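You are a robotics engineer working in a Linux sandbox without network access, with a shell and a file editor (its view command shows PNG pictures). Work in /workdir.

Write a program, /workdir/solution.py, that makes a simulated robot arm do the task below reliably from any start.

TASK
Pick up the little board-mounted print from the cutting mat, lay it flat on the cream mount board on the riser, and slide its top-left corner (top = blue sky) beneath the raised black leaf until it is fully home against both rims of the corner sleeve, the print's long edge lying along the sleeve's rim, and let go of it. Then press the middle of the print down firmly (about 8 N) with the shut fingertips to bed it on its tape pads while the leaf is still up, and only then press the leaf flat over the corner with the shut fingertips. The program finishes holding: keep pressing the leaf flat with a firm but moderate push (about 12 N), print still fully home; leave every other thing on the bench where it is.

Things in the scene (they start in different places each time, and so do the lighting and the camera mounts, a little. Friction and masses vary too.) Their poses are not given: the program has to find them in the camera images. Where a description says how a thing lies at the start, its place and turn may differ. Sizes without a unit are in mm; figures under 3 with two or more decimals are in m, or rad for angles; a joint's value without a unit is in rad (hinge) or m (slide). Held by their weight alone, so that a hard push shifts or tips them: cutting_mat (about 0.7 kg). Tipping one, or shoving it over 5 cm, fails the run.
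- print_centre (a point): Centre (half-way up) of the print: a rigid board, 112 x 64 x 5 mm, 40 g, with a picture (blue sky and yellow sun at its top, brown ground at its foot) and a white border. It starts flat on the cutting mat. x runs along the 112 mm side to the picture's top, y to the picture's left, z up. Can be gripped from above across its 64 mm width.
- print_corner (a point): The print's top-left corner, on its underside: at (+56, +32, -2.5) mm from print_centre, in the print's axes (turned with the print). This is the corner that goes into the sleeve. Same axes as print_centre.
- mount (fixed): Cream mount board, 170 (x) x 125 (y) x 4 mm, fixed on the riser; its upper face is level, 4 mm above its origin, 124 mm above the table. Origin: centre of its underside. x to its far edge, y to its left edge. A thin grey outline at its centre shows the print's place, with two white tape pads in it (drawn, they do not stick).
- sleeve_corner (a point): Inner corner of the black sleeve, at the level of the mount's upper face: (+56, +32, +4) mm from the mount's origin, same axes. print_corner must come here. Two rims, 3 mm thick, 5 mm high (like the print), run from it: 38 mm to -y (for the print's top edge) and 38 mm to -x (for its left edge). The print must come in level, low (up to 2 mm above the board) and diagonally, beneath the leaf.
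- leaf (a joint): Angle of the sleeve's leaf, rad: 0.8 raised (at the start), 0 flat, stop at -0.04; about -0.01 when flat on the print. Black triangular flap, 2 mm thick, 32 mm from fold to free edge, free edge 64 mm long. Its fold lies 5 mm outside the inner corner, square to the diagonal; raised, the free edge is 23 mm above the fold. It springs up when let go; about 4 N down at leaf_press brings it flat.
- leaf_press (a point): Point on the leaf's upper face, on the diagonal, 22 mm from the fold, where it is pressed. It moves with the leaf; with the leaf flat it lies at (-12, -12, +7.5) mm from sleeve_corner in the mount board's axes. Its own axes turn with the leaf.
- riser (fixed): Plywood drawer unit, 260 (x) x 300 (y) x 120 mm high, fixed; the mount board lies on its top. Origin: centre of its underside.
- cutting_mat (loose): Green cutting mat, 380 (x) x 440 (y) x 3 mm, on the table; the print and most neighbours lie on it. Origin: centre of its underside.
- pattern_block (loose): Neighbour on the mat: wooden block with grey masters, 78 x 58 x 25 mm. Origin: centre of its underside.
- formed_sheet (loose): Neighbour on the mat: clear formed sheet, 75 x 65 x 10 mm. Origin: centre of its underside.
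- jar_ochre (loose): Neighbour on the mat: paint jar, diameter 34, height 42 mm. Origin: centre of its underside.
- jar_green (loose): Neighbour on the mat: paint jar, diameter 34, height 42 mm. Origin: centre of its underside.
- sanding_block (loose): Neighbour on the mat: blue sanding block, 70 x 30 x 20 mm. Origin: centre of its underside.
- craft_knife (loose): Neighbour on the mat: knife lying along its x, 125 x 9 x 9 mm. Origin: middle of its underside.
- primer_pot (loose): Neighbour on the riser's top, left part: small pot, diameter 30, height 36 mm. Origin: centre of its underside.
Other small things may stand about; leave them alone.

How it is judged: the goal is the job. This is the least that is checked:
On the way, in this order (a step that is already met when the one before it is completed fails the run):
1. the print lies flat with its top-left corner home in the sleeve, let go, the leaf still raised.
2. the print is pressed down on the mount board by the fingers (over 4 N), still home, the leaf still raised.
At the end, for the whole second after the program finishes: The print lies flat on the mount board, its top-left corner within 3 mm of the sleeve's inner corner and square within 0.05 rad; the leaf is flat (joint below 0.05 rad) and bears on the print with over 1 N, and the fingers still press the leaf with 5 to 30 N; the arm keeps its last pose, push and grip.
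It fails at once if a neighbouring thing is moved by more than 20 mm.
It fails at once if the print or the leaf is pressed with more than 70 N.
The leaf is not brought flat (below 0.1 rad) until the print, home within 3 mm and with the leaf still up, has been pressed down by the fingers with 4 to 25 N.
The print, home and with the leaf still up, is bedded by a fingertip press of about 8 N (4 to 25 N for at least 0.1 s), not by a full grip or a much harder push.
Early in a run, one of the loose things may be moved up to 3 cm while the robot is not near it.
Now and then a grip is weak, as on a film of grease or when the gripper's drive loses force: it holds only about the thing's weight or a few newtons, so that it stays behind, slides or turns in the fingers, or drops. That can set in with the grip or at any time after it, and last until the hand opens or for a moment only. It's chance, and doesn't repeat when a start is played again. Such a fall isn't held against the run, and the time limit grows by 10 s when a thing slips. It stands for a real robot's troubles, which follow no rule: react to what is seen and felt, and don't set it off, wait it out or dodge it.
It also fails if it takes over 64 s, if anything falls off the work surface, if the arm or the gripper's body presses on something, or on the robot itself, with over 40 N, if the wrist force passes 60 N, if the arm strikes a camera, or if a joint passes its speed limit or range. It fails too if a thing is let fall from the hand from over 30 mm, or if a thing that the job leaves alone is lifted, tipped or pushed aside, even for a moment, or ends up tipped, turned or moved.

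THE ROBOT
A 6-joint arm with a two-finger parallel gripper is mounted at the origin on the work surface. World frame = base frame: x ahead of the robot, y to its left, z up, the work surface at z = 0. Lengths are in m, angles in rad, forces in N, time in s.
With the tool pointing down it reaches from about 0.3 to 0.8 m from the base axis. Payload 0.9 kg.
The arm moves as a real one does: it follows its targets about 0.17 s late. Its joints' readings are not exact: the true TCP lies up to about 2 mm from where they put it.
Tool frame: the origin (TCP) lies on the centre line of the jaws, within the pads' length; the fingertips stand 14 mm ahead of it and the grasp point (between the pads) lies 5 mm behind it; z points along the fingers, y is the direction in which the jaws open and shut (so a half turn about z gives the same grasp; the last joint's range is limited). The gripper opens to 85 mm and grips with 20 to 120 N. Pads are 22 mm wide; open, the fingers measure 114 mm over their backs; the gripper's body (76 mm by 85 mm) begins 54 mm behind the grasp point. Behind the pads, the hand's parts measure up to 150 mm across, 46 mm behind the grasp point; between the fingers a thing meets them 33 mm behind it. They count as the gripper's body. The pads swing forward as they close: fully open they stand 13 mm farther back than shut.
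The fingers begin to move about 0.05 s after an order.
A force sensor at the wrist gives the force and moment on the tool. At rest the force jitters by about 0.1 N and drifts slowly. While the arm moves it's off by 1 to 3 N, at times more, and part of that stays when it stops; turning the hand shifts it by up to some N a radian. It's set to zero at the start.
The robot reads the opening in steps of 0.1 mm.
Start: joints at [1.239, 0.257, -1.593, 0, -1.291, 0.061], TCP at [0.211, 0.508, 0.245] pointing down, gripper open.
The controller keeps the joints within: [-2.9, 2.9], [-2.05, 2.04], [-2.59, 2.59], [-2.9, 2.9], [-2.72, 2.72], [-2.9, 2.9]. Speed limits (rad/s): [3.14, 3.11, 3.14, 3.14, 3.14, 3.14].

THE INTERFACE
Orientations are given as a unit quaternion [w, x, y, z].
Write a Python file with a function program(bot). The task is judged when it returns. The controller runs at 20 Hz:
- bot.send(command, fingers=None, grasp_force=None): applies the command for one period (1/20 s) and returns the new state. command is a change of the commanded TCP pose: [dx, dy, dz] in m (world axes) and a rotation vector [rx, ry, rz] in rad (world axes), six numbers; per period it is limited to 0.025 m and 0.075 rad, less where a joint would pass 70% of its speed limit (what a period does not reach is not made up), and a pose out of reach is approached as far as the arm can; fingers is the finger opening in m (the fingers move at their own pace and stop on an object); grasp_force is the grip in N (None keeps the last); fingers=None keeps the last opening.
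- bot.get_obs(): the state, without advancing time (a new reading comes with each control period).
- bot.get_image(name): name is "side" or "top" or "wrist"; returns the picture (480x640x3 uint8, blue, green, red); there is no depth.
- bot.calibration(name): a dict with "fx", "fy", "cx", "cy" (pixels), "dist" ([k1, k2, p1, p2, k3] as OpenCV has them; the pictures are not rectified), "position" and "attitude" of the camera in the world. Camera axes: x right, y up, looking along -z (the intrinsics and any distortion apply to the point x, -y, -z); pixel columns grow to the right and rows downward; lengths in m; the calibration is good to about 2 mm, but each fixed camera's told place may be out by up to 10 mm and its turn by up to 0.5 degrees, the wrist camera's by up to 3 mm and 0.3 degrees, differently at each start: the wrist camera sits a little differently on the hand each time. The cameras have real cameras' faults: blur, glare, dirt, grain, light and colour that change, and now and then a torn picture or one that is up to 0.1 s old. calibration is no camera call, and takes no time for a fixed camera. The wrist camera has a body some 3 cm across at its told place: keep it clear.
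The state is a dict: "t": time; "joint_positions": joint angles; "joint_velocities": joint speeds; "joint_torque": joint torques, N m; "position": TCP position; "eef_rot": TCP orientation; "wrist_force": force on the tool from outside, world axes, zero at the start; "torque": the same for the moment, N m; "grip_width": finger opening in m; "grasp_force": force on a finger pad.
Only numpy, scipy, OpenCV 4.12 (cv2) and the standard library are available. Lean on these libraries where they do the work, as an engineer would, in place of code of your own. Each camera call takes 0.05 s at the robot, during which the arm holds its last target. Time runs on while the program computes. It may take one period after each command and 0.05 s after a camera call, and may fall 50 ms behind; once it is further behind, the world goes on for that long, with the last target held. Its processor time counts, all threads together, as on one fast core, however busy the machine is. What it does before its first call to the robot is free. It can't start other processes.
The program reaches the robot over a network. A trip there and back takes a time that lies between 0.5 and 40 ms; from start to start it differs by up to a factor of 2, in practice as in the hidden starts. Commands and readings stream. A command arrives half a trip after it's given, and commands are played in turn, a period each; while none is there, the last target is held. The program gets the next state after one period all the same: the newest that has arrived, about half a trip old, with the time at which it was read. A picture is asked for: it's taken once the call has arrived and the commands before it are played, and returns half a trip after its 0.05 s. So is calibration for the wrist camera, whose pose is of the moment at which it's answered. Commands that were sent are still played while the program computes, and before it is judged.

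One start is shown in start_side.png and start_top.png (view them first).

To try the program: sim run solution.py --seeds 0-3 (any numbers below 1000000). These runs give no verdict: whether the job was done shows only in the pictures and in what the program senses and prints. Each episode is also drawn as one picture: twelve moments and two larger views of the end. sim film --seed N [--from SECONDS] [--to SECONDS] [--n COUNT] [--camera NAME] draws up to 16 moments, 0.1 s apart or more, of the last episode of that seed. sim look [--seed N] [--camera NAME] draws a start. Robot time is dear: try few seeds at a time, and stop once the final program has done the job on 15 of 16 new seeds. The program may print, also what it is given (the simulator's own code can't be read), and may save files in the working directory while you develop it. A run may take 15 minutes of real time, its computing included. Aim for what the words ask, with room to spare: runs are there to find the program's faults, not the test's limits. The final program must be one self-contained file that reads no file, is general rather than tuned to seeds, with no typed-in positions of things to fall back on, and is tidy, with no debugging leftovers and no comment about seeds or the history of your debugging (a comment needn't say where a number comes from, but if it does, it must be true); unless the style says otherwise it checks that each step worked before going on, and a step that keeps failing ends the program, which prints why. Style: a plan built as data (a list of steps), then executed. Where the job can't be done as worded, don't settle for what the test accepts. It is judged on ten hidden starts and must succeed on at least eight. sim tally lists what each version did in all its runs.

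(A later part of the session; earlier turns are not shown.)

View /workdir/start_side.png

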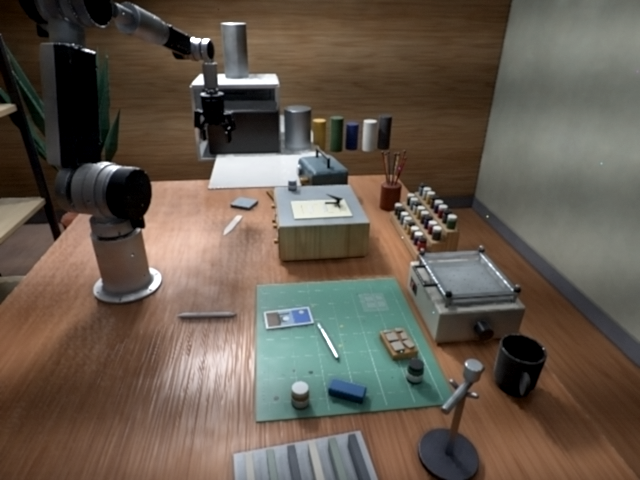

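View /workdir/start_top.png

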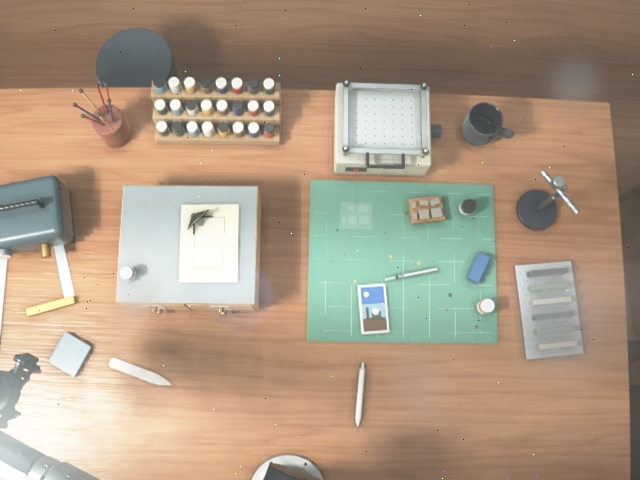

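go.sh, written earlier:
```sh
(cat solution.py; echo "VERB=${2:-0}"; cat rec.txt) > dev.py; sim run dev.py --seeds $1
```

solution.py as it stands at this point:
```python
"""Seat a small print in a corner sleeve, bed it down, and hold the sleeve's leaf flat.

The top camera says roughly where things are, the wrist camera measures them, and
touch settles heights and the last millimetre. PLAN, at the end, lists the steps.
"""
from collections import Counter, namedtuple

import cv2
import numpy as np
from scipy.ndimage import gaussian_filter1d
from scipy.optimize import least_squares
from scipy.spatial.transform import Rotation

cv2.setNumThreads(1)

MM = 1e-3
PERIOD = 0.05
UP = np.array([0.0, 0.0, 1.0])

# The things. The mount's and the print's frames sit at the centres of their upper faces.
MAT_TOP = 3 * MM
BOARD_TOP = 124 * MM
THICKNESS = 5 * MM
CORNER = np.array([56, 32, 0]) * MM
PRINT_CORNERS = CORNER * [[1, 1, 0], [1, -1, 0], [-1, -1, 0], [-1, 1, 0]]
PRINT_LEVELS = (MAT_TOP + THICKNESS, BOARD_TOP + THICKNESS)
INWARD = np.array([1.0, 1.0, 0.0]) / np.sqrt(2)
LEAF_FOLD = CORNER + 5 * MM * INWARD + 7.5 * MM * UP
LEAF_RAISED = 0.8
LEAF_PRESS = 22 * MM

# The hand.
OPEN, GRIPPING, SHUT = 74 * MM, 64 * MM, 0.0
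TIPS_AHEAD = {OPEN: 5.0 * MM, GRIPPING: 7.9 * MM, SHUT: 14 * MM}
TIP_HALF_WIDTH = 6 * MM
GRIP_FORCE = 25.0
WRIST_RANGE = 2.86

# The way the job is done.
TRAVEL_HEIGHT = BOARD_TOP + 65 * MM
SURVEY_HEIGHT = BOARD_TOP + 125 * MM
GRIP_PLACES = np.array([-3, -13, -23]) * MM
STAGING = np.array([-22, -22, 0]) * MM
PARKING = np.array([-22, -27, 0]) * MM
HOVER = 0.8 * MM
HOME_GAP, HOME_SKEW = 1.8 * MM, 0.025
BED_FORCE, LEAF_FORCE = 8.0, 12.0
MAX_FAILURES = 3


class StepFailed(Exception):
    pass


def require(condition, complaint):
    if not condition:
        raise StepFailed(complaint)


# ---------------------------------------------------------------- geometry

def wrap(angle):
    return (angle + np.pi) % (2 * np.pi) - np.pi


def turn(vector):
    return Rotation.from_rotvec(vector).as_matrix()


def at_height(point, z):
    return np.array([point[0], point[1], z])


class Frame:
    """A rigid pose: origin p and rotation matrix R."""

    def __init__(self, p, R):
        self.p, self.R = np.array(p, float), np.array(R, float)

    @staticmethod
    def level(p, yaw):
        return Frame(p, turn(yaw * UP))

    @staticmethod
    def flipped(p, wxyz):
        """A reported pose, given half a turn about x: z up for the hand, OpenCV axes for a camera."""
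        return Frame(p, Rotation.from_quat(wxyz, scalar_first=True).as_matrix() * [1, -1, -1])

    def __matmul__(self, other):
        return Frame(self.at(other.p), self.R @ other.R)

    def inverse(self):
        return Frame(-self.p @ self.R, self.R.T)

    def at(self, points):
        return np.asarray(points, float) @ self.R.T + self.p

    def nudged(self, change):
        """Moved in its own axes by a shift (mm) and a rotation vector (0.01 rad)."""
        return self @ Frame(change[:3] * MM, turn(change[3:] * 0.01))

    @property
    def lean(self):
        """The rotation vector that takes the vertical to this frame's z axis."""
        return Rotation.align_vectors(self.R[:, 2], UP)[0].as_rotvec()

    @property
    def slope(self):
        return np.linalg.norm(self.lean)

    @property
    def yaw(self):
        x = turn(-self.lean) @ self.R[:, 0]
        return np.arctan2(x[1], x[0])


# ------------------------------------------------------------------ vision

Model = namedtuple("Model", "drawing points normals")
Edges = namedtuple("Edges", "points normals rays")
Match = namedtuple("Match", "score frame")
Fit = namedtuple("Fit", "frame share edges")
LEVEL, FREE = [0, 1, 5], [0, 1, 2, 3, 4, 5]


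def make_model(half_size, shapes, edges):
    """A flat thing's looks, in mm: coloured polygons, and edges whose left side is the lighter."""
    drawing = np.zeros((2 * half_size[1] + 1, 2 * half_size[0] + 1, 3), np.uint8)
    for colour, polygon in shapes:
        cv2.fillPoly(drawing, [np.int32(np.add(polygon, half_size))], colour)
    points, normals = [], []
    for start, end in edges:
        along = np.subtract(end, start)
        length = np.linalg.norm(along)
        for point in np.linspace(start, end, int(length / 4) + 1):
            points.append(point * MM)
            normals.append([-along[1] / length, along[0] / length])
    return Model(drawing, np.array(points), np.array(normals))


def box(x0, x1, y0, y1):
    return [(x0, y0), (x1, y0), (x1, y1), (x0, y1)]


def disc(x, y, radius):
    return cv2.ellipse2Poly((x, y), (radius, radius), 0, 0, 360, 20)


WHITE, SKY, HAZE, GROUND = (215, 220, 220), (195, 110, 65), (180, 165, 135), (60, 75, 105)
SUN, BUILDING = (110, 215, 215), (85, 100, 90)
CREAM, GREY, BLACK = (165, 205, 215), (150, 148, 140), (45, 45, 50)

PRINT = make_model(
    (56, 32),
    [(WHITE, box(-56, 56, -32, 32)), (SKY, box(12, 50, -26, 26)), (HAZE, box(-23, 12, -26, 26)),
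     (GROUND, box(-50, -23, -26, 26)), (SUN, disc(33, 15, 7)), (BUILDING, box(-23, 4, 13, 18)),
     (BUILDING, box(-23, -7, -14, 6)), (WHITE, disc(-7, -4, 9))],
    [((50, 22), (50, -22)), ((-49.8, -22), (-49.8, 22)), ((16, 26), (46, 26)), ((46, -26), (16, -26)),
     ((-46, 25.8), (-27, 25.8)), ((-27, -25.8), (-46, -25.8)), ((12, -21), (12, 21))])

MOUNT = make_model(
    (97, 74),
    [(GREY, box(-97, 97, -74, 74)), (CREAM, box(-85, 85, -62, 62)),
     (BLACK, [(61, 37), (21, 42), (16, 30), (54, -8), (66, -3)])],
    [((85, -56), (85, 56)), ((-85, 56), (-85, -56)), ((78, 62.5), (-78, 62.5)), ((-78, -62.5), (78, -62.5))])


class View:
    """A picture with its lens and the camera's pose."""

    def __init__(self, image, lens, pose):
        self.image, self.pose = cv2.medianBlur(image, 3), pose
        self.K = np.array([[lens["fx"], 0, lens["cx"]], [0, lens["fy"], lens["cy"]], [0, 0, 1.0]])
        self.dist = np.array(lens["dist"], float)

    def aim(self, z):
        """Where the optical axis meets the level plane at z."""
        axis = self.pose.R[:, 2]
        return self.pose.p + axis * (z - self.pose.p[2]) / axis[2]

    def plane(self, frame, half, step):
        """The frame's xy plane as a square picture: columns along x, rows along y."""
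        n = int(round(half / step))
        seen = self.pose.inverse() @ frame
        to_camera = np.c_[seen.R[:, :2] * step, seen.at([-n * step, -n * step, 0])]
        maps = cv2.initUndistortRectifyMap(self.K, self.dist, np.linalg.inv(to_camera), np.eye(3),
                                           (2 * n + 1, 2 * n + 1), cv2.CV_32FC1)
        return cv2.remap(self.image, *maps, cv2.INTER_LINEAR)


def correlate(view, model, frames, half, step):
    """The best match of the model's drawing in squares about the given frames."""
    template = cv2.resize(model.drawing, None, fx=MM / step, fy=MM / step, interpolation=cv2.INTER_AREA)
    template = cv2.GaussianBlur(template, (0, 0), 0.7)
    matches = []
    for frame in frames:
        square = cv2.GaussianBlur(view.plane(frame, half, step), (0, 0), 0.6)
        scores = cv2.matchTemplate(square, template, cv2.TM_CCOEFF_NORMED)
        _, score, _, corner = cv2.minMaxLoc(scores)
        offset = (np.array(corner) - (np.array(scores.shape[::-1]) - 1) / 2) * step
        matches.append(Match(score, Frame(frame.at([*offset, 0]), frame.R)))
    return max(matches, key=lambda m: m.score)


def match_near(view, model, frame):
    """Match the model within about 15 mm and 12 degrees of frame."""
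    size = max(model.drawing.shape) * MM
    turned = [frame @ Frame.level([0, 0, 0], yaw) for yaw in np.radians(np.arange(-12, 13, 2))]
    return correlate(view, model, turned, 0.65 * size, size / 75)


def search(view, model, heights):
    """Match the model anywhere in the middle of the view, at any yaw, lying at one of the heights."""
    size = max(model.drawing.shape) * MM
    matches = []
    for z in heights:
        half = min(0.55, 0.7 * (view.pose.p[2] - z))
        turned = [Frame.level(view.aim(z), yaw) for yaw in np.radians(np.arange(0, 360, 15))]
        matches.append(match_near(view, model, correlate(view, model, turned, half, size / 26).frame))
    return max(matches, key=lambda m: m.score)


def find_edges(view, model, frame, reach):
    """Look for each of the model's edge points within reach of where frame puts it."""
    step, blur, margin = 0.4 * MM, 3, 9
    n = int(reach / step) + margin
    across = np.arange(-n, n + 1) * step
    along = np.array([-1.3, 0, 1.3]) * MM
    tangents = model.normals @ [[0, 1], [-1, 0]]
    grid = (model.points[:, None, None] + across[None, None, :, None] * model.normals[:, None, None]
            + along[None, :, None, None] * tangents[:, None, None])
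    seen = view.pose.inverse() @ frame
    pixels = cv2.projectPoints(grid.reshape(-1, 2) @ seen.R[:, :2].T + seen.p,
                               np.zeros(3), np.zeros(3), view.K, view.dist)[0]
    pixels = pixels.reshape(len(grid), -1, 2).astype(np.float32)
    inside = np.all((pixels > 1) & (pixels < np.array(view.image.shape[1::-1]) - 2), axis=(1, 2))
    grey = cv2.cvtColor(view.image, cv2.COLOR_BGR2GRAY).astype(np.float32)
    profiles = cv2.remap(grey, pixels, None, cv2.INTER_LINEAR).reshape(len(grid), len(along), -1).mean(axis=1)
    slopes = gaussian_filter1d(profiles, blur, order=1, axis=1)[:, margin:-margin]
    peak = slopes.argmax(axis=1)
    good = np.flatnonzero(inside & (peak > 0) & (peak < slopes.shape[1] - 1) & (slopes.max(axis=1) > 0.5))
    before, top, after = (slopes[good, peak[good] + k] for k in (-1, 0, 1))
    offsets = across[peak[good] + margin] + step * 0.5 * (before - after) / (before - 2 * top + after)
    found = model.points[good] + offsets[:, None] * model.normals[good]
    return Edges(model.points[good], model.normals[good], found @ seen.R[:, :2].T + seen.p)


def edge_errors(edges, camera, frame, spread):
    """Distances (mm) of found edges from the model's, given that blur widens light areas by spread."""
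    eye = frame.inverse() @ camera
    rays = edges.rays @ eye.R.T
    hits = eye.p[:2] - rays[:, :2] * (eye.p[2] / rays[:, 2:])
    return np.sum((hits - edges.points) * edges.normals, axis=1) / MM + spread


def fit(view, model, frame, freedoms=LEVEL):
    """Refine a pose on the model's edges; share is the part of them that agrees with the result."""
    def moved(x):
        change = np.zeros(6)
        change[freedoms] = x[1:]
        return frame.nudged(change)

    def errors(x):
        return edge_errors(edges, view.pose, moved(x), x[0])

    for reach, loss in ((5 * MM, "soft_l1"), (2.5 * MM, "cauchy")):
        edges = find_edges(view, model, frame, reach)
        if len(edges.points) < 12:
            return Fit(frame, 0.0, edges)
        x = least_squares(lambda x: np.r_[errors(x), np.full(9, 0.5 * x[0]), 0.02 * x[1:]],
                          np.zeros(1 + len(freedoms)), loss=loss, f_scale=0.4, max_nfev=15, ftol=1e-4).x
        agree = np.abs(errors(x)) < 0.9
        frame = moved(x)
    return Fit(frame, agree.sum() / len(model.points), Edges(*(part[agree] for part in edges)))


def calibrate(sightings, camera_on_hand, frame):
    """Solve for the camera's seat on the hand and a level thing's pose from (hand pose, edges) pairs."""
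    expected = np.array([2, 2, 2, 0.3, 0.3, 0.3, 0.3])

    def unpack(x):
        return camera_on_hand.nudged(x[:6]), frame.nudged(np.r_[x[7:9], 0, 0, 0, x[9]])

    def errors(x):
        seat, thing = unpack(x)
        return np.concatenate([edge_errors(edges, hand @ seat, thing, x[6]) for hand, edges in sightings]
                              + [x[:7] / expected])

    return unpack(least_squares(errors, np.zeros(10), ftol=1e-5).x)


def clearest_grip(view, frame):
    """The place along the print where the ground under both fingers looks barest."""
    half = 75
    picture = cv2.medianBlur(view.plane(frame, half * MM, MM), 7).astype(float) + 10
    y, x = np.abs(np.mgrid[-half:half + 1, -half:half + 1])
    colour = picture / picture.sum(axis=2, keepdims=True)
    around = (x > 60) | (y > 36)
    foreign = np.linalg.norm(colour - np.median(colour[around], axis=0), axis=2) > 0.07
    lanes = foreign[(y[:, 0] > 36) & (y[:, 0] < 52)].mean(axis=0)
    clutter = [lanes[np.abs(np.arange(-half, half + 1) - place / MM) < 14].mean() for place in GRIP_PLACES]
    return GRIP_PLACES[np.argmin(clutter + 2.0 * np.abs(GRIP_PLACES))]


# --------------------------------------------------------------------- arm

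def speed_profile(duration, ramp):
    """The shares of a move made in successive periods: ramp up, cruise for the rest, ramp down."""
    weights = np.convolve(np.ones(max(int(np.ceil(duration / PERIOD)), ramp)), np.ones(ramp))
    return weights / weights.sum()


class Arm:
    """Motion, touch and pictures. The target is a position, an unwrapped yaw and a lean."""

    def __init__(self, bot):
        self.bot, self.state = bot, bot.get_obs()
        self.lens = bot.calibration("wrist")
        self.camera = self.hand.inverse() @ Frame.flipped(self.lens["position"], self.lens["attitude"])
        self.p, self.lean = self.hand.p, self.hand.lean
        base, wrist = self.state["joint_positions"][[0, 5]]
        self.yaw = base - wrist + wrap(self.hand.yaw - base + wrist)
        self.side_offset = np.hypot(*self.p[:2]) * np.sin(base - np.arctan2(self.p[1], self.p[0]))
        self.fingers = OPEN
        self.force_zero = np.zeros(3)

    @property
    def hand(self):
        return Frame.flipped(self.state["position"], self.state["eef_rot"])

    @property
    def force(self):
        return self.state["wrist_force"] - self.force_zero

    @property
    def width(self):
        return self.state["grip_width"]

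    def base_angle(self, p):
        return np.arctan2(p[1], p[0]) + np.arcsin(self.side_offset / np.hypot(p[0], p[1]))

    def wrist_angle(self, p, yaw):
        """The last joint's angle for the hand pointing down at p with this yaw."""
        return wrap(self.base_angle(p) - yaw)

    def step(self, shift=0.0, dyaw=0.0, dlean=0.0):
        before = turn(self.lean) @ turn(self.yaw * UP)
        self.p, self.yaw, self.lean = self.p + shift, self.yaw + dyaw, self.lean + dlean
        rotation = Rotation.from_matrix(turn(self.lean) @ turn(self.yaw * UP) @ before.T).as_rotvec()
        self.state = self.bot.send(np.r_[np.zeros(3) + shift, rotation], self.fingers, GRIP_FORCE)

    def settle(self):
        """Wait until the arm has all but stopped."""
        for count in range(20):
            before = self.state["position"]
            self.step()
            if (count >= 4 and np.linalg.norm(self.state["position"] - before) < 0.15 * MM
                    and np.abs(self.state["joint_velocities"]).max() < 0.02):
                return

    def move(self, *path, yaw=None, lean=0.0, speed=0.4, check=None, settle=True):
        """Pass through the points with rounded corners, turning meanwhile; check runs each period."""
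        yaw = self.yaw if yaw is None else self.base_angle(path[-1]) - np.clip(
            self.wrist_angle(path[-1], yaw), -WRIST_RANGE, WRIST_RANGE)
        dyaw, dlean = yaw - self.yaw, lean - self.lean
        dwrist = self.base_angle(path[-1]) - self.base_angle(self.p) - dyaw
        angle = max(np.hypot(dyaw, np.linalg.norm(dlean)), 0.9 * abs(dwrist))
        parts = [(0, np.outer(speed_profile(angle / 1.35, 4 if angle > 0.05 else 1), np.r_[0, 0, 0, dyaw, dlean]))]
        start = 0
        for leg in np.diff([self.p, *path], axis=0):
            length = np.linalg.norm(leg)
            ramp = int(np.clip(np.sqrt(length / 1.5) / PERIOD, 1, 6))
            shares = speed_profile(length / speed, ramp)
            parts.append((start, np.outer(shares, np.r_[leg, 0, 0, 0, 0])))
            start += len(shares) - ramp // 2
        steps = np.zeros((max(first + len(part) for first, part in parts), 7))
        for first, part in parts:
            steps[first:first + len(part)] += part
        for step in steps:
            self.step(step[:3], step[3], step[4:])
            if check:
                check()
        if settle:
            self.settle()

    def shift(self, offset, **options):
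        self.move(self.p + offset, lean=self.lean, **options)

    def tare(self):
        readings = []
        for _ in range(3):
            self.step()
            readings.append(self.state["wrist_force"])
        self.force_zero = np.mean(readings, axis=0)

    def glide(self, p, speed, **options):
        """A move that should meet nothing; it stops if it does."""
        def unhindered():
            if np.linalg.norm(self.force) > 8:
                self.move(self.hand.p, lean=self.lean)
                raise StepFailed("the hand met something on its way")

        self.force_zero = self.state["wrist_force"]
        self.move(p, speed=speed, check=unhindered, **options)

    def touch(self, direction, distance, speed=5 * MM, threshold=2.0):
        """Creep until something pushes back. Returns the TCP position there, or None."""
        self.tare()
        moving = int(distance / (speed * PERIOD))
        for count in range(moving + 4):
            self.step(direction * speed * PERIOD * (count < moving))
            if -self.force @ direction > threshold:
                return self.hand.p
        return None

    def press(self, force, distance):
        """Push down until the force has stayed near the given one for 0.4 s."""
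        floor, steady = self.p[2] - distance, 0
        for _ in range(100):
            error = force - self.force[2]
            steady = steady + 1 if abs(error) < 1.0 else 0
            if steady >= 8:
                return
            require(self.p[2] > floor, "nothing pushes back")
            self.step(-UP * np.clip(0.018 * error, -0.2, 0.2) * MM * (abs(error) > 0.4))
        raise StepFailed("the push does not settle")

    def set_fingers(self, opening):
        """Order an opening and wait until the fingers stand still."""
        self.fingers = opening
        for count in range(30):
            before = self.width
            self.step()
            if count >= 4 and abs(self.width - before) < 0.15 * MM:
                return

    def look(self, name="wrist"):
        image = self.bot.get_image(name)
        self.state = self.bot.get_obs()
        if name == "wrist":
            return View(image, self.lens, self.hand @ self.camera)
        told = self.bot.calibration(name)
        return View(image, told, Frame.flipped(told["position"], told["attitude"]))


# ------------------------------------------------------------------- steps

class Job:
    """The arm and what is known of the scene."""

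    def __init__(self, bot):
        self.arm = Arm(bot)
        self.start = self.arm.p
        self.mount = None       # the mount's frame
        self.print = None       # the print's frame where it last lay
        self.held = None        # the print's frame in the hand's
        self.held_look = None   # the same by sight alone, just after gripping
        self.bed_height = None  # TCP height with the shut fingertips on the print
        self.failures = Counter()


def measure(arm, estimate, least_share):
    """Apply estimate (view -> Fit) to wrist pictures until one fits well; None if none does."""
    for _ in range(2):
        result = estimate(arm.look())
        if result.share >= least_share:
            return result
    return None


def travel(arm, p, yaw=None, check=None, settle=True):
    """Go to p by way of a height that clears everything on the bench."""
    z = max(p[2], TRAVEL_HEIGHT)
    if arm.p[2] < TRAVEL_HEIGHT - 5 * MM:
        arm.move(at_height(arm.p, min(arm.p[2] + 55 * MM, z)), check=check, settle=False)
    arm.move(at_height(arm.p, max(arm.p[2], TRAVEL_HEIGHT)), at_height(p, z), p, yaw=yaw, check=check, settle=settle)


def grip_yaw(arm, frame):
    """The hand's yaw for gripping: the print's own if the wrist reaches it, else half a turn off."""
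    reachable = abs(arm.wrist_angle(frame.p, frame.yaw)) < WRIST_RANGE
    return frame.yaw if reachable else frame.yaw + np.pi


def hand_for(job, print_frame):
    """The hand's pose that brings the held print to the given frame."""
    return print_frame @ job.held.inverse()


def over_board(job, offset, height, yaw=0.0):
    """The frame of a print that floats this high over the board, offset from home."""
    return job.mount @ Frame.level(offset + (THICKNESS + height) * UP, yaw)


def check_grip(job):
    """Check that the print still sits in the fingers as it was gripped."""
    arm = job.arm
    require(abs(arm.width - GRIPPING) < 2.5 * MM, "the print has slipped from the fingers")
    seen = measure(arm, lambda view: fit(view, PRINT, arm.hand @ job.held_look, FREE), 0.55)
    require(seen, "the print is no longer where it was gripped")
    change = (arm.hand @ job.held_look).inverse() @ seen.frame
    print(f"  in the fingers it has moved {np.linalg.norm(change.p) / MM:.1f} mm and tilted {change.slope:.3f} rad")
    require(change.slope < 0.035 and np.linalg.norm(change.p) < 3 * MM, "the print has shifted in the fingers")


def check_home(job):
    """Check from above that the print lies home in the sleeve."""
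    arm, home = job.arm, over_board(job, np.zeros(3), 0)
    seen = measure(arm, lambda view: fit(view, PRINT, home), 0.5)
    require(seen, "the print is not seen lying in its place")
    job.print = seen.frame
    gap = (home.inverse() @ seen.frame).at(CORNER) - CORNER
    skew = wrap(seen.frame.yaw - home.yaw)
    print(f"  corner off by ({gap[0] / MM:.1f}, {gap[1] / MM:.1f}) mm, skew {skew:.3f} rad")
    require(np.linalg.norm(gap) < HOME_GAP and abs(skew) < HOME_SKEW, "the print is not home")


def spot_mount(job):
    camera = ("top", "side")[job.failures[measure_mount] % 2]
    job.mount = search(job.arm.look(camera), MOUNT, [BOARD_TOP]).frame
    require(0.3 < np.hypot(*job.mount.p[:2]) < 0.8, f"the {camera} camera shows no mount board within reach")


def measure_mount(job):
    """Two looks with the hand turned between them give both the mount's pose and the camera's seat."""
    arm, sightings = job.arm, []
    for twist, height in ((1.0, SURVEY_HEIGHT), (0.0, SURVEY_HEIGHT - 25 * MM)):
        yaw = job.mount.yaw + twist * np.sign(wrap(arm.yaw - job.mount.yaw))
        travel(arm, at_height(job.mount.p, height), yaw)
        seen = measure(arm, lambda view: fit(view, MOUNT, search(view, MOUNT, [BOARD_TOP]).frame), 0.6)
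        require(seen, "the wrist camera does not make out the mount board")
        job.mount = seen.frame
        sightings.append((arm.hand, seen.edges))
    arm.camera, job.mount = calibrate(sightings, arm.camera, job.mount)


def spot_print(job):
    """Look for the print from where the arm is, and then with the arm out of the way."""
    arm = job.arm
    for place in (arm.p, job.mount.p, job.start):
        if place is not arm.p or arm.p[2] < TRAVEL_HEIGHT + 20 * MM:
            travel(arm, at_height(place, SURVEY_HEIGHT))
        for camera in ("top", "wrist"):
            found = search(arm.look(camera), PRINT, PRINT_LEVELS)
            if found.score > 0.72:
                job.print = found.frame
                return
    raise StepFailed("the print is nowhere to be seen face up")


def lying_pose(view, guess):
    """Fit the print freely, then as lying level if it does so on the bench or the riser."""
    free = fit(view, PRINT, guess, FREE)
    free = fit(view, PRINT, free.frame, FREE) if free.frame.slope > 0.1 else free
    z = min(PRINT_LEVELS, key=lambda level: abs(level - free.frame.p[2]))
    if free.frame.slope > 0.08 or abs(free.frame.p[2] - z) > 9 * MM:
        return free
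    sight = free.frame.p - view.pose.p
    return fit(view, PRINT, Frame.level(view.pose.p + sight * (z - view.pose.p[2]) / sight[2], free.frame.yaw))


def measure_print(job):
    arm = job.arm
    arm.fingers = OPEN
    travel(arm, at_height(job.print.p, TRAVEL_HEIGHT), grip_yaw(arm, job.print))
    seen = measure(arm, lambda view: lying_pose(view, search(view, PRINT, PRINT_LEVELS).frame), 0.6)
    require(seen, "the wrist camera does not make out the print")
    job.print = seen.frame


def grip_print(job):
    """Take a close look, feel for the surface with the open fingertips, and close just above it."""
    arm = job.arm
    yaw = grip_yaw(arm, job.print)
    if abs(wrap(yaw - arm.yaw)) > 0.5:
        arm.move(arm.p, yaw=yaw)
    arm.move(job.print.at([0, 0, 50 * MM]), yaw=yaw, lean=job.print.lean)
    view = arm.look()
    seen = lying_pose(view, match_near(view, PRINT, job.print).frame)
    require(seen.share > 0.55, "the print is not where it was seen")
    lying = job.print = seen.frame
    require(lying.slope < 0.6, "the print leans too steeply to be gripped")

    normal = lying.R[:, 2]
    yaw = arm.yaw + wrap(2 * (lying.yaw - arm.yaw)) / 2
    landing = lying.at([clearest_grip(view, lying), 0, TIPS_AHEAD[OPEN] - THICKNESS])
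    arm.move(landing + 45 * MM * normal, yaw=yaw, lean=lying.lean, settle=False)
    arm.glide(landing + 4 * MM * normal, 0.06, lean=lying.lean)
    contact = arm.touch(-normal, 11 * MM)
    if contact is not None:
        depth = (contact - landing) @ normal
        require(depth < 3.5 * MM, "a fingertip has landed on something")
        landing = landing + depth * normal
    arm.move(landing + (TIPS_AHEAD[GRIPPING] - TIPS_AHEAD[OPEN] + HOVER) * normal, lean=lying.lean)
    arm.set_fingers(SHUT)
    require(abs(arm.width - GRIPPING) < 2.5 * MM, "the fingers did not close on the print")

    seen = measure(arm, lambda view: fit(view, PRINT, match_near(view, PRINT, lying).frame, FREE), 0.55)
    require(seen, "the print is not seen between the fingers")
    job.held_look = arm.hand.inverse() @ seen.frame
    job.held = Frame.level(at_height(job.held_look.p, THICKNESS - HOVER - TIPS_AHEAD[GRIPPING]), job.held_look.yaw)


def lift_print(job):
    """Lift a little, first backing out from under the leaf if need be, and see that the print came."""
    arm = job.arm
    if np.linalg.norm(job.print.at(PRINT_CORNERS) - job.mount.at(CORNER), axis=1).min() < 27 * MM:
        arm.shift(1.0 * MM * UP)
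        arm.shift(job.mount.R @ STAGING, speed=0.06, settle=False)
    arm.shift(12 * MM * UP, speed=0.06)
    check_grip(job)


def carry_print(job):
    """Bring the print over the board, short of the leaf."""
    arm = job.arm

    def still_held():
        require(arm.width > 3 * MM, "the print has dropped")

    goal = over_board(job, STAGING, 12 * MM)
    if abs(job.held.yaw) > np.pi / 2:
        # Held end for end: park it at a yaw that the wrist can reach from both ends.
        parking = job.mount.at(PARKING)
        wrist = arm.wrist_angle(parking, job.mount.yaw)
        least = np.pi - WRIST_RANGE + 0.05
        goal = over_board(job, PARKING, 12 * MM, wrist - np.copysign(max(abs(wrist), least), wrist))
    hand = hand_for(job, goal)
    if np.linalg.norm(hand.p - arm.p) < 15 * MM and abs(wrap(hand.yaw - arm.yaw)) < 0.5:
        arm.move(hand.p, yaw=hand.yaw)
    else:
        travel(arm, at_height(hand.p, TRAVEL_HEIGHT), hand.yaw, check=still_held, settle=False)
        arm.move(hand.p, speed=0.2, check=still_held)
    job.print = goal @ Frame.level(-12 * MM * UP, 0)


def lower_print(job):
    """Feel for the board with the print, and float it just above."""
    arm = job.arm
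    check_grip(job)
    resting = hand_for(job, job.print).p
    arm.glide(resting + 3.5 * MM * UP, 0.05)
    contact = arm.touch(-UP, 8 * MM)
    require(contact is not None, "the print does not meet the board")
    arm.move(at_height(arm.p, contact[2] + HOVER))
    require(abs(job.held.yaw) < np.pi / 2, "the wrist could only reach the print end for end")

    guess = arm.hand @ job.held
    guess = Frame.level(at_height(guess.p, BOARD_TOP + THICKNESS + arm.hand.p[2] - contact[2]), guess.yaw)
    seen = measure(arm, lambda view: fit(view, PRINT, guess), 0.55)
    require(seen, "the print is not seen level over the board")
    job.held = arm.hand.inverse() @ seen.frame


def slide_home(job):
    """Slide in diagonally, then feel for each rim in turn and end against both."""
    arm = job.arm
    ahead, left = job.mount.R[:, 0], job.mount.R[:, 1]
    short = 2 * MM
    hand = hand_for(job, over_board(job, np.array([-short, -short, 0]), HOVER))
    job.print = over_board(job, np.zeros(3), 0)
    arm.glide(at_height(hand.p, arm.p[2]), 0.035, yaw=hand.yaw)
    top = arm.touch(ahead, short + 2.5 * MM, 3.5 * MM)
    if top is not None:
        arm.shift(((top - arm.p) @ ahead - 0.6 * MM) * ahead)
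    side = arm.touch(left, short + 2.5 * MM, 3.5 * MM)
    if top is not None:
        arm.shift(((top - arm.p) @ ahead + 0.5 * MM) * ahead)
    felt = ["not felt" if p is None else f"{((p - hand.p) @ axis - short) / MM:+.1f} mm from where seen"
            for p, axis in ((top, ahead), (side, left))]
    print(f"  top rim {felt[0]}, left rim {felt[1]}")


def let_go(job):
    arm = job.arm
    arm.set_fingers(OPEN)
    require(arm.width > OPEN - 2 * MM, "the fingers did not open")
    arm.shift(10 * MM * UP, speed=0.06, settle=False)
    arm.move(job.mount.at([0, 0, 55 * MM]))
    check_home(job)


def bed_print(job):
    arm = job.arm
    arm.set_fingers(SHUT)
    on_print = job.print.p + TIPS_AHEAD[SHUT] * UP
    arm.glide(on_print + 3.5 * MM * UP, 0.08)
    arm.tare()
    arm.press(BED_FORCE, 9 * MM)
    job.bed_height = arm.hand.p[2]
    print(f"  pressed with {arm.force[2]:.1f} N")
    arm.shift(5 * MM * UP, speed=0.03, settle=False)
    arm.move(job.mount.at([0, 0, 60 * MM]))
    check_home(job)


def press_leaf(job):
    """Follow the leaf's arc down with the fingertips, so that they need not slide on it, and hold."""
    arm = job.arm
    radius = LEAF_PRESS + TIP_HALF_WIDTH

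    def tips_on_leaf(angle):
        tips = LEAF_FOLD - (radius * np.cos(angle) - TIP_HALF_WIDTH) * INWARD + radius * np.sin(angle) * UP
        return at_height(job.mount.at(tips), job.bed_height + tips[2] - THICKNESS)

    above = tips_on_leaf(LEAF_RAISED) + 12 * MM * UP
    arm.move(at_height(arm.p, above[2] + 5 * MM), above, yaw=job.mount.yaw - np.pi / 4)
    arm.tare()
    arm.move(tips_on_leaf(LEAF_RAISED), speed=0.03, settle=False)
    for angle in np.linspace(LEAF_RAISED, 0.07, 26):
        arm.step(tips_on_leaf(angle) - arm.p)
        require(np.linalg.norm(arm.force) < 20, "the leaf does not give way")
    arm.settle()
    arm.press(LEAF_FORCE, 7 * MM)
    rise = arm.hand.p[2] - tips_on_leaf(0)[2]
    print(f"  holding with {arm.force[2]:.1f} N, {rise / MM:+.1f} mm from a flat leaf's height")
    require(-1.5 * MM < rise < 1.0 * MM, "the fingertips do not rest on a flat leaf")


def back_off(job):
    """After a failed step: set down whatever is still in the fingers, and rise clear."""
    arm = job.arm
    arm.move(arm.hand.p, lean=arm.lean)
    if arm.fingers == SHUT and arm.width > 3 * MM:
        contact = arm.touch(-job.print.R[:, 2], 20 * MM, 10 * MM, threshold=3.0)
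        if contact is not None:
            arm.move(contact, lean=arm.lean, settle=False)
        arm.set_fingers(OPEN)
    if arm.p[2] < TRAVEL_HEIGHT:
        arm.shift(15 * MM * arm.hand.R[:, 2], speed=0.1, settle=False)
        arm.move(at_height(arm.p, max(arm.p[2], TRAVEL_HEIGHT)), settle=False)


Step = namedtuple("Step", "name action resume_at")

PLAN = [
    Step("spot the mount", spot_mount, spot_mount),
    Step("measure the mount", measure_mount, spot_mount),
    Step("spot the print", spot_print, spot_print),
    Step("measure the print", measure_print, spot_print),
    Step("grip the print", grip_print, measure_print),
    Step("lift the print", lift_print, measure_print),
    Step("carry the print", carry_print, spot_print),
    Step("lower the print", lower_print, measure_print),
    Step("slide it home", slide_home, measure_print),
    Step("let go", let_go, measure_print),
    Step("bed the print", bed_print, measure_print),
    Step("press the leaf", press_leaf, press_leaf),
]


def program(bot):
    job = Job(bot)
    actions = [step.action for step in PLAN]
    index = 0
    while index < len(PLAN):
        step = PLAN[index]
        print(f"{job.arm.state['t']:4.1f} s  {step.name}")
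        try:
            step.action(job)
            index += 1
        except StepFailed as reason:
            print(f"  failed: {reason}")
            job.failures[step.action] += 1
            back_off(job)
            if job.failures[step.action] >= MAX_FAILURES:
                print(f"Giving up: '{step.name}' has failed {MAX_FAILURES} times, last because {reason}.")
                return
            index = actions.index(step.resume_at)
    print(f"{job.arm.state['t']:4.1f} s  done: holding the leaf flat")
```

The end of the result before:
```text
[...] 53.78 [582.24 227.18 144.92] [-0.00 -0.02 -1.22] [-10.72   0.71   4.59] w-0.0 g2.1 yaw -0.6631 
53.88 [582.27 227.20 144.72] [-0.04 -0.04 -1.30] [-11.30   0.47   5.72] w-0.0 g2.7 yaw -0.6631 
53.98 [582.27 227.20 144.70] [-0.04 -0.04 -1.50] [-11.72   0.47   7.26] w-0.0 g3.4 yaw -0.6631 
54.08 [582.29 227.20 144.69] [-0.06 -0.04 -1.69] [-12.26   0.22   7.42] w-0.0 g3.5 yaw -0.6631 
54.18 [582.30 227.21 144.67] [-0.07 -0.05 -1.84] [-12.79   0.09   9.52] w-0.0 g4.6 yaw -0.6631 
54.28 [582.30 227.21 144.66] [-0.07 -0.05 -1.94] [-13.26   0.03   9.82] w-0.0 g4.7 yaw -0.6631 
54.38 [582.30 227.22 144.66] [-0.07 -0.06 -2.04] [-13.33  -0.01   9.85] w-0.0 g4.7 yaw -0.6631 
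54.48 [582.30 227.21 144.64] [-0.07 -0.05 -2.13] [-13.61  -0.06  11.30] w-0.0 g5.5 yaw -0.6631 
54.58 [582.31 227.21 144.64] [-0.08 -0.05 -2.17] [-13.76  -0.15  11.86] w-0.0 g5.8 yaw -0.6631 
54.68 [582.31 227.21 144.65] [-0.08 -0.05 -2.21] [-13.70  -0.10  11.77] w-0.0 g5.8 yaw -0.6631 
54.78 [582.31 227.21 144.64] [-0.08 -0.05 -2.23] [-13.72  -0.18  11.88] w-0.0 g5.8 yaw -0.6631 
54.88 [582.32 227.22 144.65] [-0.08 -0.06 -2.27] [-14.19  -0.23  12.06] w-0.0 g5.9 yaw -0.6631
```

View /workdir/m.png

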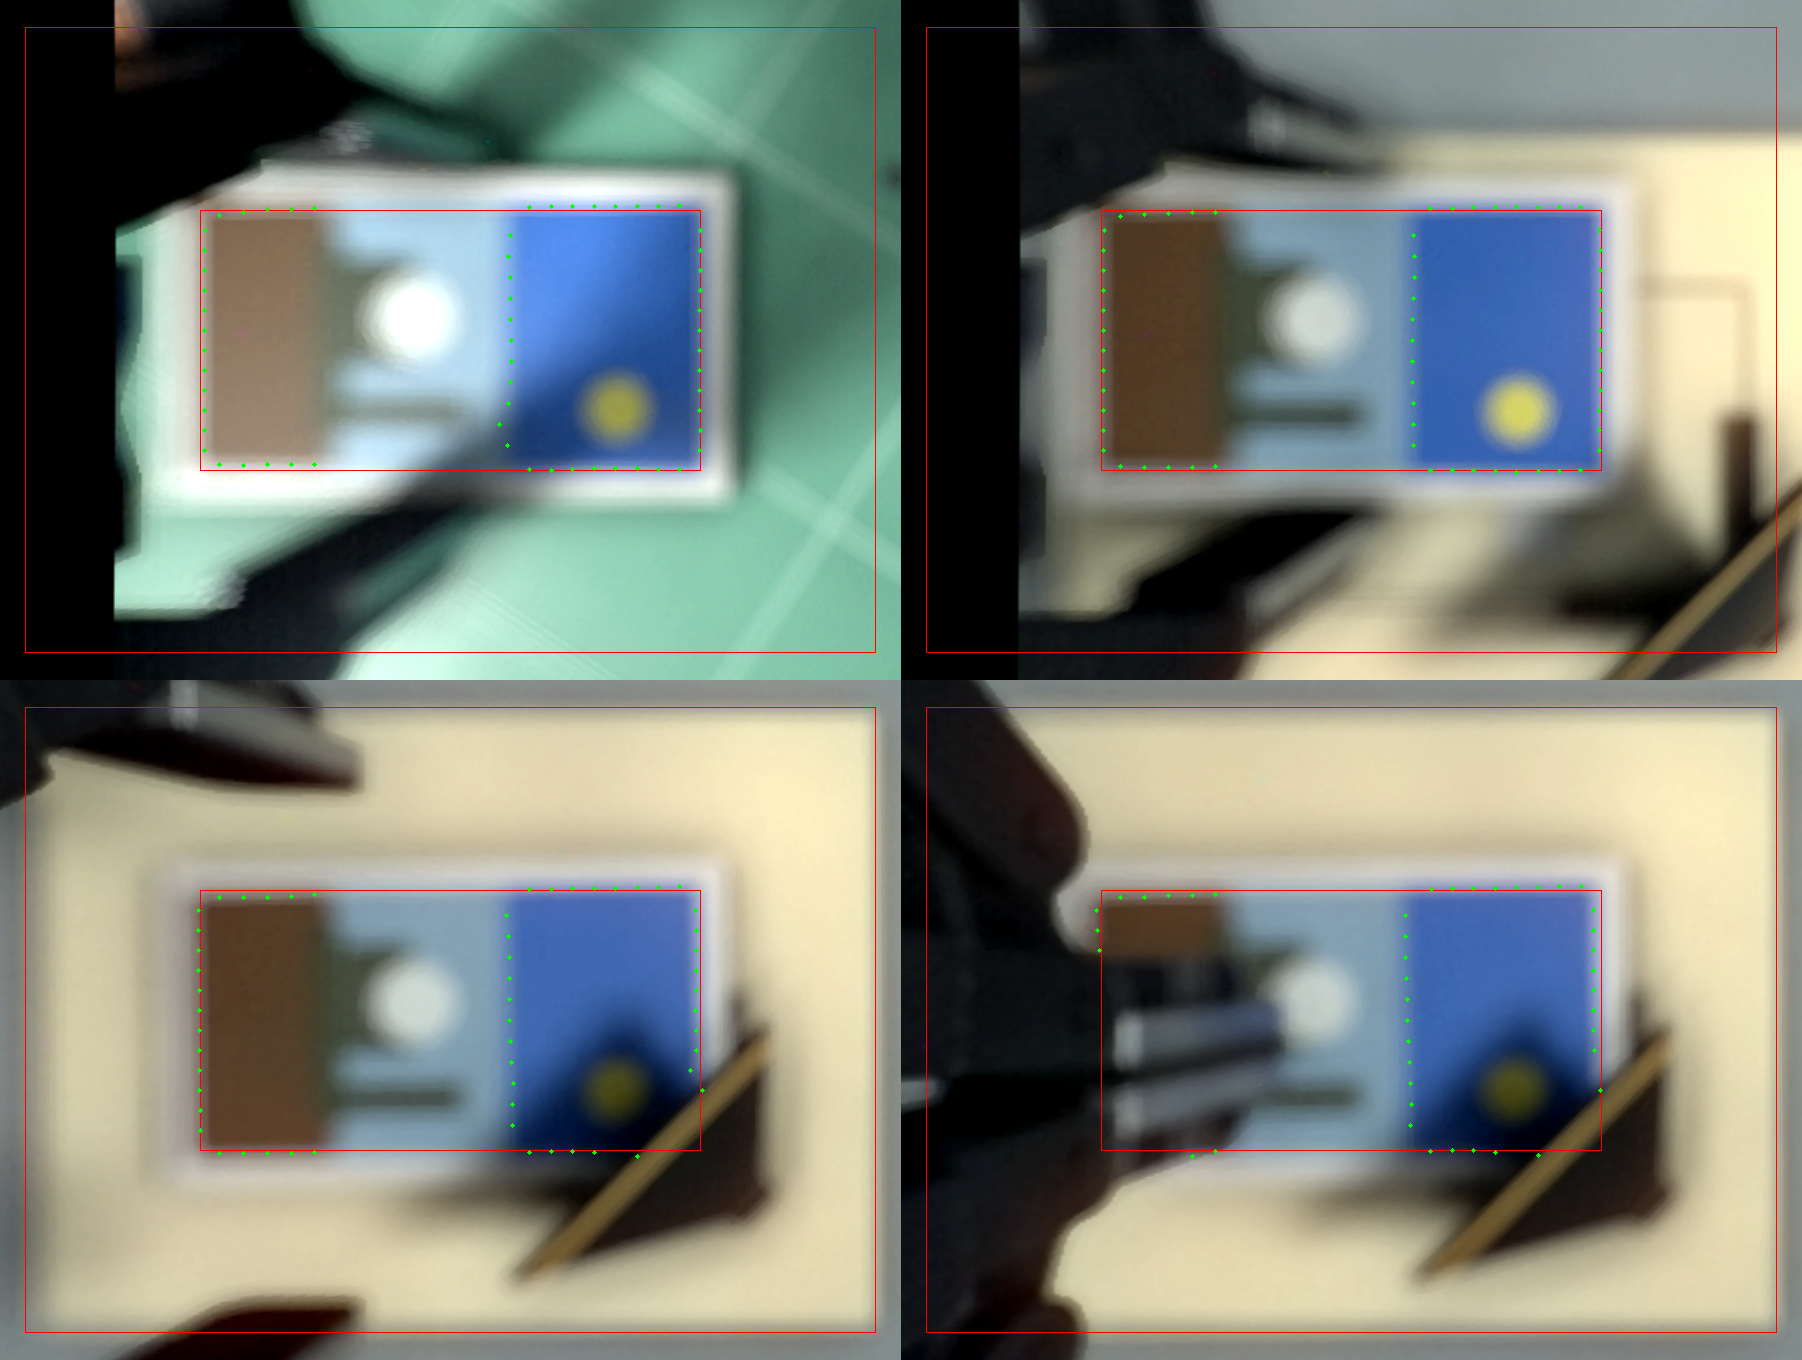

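```bash
cd /workdir; python3 - <<'E'
s=open('solution.py').read()
def rep(a,b):
    global s
    assert s.count(a)==1,a
    s=s.replace(a,b)
def between(a,b,new):
    global s
    i=s.index(a); j=s.index(b,i); s=s[:i]+new+s[j:]
between('    def touch(self','    def set_fingers','''    def touch(self, direction, distance, speed=5 * MM, threshold=2.0):
        """Creep until something pushes back. Returns the TCP position there, or None."""
        self.tare()
        moving = int(distance / (speed * PERIOD))
        for count in range(moving + 4):
            self.step(direction * speed * PERIOD * (count < moving))
            if -self.force @ direction > threshold:
                return self.hand.p
        return None

    def rise(self, direction, height):
        """Back off a contact by a small height, overdriving at first to get the joints unstuck."""
        start = self.hand.p
        self.step(((start - self.p) @ direction + height + 1.5 * MM) * direction)
        for _ in range(20):
            if (self.hand.p - start) @ direction > max(height - 1.5 * MM, 0.1 * MM):
                break
            self.step()
        self.step(-1.8 * MM * direction)
        self.settle()

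    def seat(self, axes, forces, speeds, distances):
        """Creep along each axis until it bears its force or has gone its distance. Returns the loads."""
        self.tare()
        start, steady = self.hand.p, 0
        for _ in range(80):
            load = -axes @ self.force
            spent = axes @ (self.hand.p - start) > distances
            steady = steady + 1 if np.all(spent | (load > 0.7 * forces)) else 0
            if steady >= 5:
                break
            self.step((np.clip(1 - load / forces, -0.5, 1 - spent) * speeds * PERIOD) @ axes)
        return load

    def give_way(self):
        """A small level shift that relieves sideways force."""
        sideways = at_height(self.force, 0)
        return 0.03 * MM * (sideways - np.clip(sideways, -1.5, 1.5))

    def press(self, force, distance):
        """Push down until the force has stayed near the given one for 0.4 s."""
        floor, steady = self.p[2] - distance, 0
        for _ in range(120):
            error = force - self.force[2]
            steady = steady + 1 if abs(error) < 1.0 else 0
            if steady >= 8:
                return
            require(self.p[2] > floor, "nothing pushes back")
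            self.step(self.give_way() - UP * np.clip(0.02 * error, -0.2, 0.2) * MM * (abs(error) > 0.3))
        raise StepFailed("the push does not settle")

''')
rep('HOVER = 0.8 * MM','HOVER = 0.7 * MM')
rep('require(change.slope < 0.035 and np.linalg.norm(change.p) < 3 * MM, "the print has shifted in the fingers")',
'''require(change.slope < 0.05 and abs(change.yaw) < 0.04 and np.linalg.norm(change.p) < 9 * MM,
            "the print has shifted in the fingers")''')
rep('''    print(f"  in the fingers it has moved {np.linalg.norm(change.p) / MM:.1f} mm and tilted {change.slope:.3f} rad")
''','''    print(f"  seen {np.linalg.norm(change.p) / MM:.1f} mm and {change.slope:.3f} rad from where it was gripped")
''')
between('    if contact is not None:\n        depth','    arm.set_fingers(SHUT)\n    require(abs','''    clearance = TIPS_AHEAD[GRIPPING] - TIPS_AHEAD[OPEN] + HOVER
    if contact is None:
        arm.move(landing + clearance * normal, lean=lying.lean)
    else:
        require((contact - landing) @ normal < 3.5 * MM, "a fingertip has landed on something")
        arm.rise(normal, clearance)
''')
rep('''    job.held = Frame.level(at_height(job.held_look.p, THICKNESS - HOVER - TIPS_AHEAD[GRIPPING]), job.held_look.yaw)
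''','''    job.held = squared(at_height(job.held_look.p, THICKNESS - HOVER - TIPS_AHEAD[GRIPPING]), job.held_look.yaw)
''')
rep('''def hand_for(job''','''def squared(p, yaw):
    """A held print's frame in the hand's: the pads square it, one way round or the other."""
    return Frame.level(p, np.pi * round(yaw / np.pi))


def hand_for(job''')
rep('arm.shift(1.0 * MM * UP)','arm.rise(UP, HOVER)')
rep('    arm.move(at_height(arm.p, contact[2] + HOVER))\n    require(abs(job.held.yaw) < np.pi / 2, "the wrist could only reach the print end for end")\n',
    '    require(abs(job.held.yaw) < np.pi / 2, "the wrist could only reach the print end for end")\n    arm.rise(UP, HOVER)\n')
rep('''    job.held = arm.hand.inverse() @ seen.frame

''','''    held = arm.hand.inverse() @ seen.frame
    require(held.p[0] > -3 * MM, "the fingers hold the print too near its top to clear the rim")
    job.held = squared(held.p, held.yaw)

''')
between('def slide_home','def let_go','''def slide_home(job):
    """Slide in diagonally: onto the left rim lightly, then along it onto the top rim, which squares the print."""
    arm = job.arm
    short = np.array([4.5, 1.7]) * MM
    hand = hand_for(job, over_board(job, np.r_[-short, 0], HOVER))
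    arm.glide(at_height(hand.p, arm.p[2]), 0.035, yaw=hand.yaw)
    job.print = over_board(job, np.zeros(3), 0)
    axes = job.mount.R[:, :2].T
    top, left = arm.seat(axes, np.array([4.0, 1.6]), np.array([4.0, 3.0]) * MM, short + 2.5 * MM)
    past = (axes @ (arm.hand.p - hand.p) - short) / MM
    print(f"  top rim {top:.1f} N, left rim {left:.1f} N, ({past[0]:+.1f}, {past[1]:+.1f}) mm from where seen")


''')
rep('''    arm.shift(5 * MM * UP, speed=0.03, settle=False)
    arm.move(job.mount.at([0, 0, 60 * MM]))
''','''    # Lift off toward the corner, so that any drag of the fingertips is into the rims.
    arm.shift(job.mount.R @ [3.5, 1.5, 5] * MM, speed=0.015, settle=False)
    arm.fingers = OPEN
    arm.move(job.mount.at([0, 0, 55 * MM]))
''')
rep('''    arm.move(at_height(arm.p, above[2] + 5 * MM), above, yaw=job.mount.yaw - np.pi / 4)
    arm.tare()
''','''    arm.fingers = SHUT
    arm.move(at_height(above, arm.p[2]), above, yaw=job.mount.yaw - np.pi / 4)
    require(arm.width < 1 * MM, "the fingers did not shut")
    arm.tare()
''')
rep('''    for angle in np.linspace(LEAF_RAISED, 0.07, 26):
        arm.step(tips_on_leaf(angle) - arm.p)
''','''    for stride in np.diff([tips_on_leaf(angle) for angle in np.linspace(LEAF_RAISED, 0.06, 26)], axis=0):
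        arm.step(stride + arm.give_way())
''')
rep('''    arm.shift(job.mount.R @ [3.5, 1.5, 5] * MM, speed=0.015, settle=False)
    arm.fingers = OPEN
    arm.move(job.mount.at([0, 0, 55 * MM]))
''','''    arm.shift(job.mount.R @ [3.5, 1.5, 5] * MM, speed=0.015, settle=False)
    arm.move(job.mount.at([0, 0, 55 * MM]), settle=False)
    arm.set_fingers(OPEN)
''')
open('solution.py','w').write(s)
E
sh go.sh 0 1; sh go.sh 35 0
```

```text
seed 0: ran (63.9 s, 1.12 s of it while the program computed)
  peaks (forces smoothed over 0.04 s; joint_speed as a share of its limit): {'wrist_N': 10.86, 'joint_speed': 0.55}
  printed:
     0.0 s  spot the mount
     0.1 s  measure the mount
          fit 1 M 3 [550.06 184.71 124.  ] -0.026 [0. 0.] 0.99
          fit 2 M 3 [548.44 186.36 124.  ] -0.032 [0. 0.] 0.73
          cal [ 1.63  0.97 -3.72] [-0.19  0.25 -0.03] [551.15 186.71 124.  ] -0.031
     4.1 s  spot the print
     4.2 s  measure the print
          fit 4 P 6 [ 535.54 -319.6     2.11] 2.209 [-3.53 -1.5 ] 1.00
          fit 4 P 3 [ 535.03 -318.42    8.  ] 2.208 [0. 0.] 0.98
     7.5 s  grip the print
          fit 5 P 6 [ 535.32 -318.44    4.2 ] 2.208 [-0.56  0.14] 1.00
          fit 5 P 3 [ 534.82 -317.36    8.  ] 2.208 [0. 0.] 0.80
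          grip at -0.003
          fit 6 P 6 [ 536.26 -317.98    3.84] 2.212 [ 0.09 -0.58] 0.97
    12.6 s  lift the print
          fit 7 P 6 [ 536.5  -318.13   14.9 ] 2.212 [-0.22 -0.66] 1.00
      seen 0.3 mm and 0.003 rad from where it was gripped
    13.3 s  carry the print
    16.6 s  lower the print
          fit 8 P 6 [527.36 165.52 135.35] -0.028 [-0.08  0.36] 0.84
      seen 2.8 mm and 0.004 rad from where it was gripped
          fit 9 P 3 [529.08 164.24 129.66] -0.028 [0. 0.] 0.61
    19.3 s  slide it home
      top rim 1.0 N, left rim 6.2 N, (+0.4, -1.4) mm from where seen
    24.7 s  let go
          fit 10 P 3 [551.46 185.63 129.  ] -0.044 [0. 0.] 0.64
      corner off by (0.8, -1.8) mm, skew -0.014 rad
      failed: the print is not home
    26.6 s  measure the print
          fit 11 P 6 [549.66 185.67 123.44] -0.030 [-0.52  0.75] 0.89
          fit 11 P 3 [551.33 185.24 129.  ] -0.029 [0. 0.] 0.69
    27.6 s  grip the print
          fit 12 P 6 [550.25 185.57 125.01] -0.032 [-0.83 -0.84] 0.89
          fit 12 P 3 [551.6  185.59 129.  ] -0.042 [0. 0.] 0.64
          grip at -0.003
          fit 13 P 6 [549.13 184.77 123.01] -0.034 [-0.4  -0.03] 0.72
    31.8 s  lift the print
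          fit 14 P 6 [528.01 163.54 138.27] -0.039 [ 0.44 -1.14] 0.89
      seen 2.8 mm and 0.013 rad from where it was gripped
    33.9 s  carry the print
    34.7 s  lower the print
          fit 15 P 6 [527.84 165.63 134.12] -0.022 [-0.26  0.3 ] 0.82
      seen 1.4 mm and 0.005 rad from where it was gripped
          fit 16 P 3 [529.75 164.54 129.58] -0.021 [0. 0.] 0.62
    37.5 s  slide it home
      top rim 2.4 N, left rim 4.1 N, (+0.5, -1.7) mm from where seen
    42.7 s  let go
          fit 17 P 3 [551.57 185.46 129.  ] -0.041 [0. 0.] 0.64
      corner off by (0.8, -1.8) mm, skew -0.010 rad
      failed: the print is not home
    44.6 s  measure the print
          fit 18 P 6 [549.86 185.48 123.84] -0.027 [-0.45  0.48] 0.87
          fit 18 P 3 [551.45 185.07 129.  ] -0.025 [0. 0.] 0.69
    45.6 s  grip the print
          fit 19 P 6 [549.98 185.38 124.26] -0.027 [-1.18 -0.59] 0.80
          fit 19 P 3 [551.58 185.48 129.  ] -0.043 [0. 0.] 0.61
          grip at -0.003
          fit 20 P 6 [548.79 184.5  122.4 ] -0.028 [-0.85 -0.15] 0.67
    50.0 s  lift the print
          fit 21 P 6 [526.87 163.31 136.27] -0.033 [ 0.25 -0.38] 0.89
      seen 1.3 mm and 0.011 rad from where it was gripped
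    51.9 s  carry the print
    52.7 s  lower the print
          fit 22 P 6 [528.23 165.61 134.3 ] -0.019 [-0.1   0.06] 0.82
      seen 0.5 mm and 0.007 rad from where it was gripped
          fit 23 P 3 [530.18 164.69 129.7 ] -0.019 [0. 0.] 0.62
    55.5 s  slide it home
      top rim 2.0 N, left rim 4.1 N, (+0.6, -1.7) mm from where seen
    60.6 s  let go
          fit 24 P 3 [551.47 185.62 129.  ] -0.045 [0. 0.] 0.62
      corner off by (0.8, -1.9) mm, skew -0.014 rad
      failed: the print is not home
    Giving up: 'let go' has failed 3 times, last because the print is not home.
    d/run_21395552.pkl
seed 0 drawn, picture: /workdir/pics/film_6_0.png
1 run
seed 35: ran (48.5 s, 0.9 s of it while the program computed)
  peaks (forces smoothed over 0.04 s; joint_speed as a share of its limit): {'wrist_N': 20.32, 'joint_speed': 0.58}
  printed:
     0.0 s  spot the mount
     0.1 s  measure the mount
          cal [ 0.54  0.82 -0.23] [ 0.01 -0.2  -0.02] [526.64 170.96 124.  ] 0.471
     4.0 s  spot the print
     4.1 s  measure the print
     6.5 s  grip the print
          grip at -0.003
    11.6 s  lift the print
      seen 0.9 mm and 0.016 rad from where it was gripped
    12.3 s  carry the print
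    15.7 s  lower the print
      seen 13.7 mm and 0.064 rad from where it was gripped
      failed: the print has shifted in the fingers
    18.4 s  measure the print
    21.7 s  grip the print
          grip at -0.003
    26.2 s  lift the print
      seen 0.3 mm and 0.018 rad from where it was gripped
    26.9 s  carry the print
    27.8 s  lower the print
      seen 0.4 mm and 0.010 rad from where it was gripped
    30.6 s  slide it home
      top rim 5.8 N, left rim 2.5 N, (+0.4, -0.4) mm from where seen
    34.1 s  let go
      corner off by (0.9, -0.6) mm, skew -0.009 rad
    35.3 s  bed the print
      pressed with 8.3 N
      corner off by (1.1, -0.5) mm, skew -0.006 rad
    40.5 s  press the leaf
      holding with 12.3 N, -0.4 mm from a flat leaf's height
    47.2 s  done: holding the leaf flat
    d/run_21399911.pkl
seed 35 drawn, picture: /workdir/pics/film_7_35.png
1 run
```

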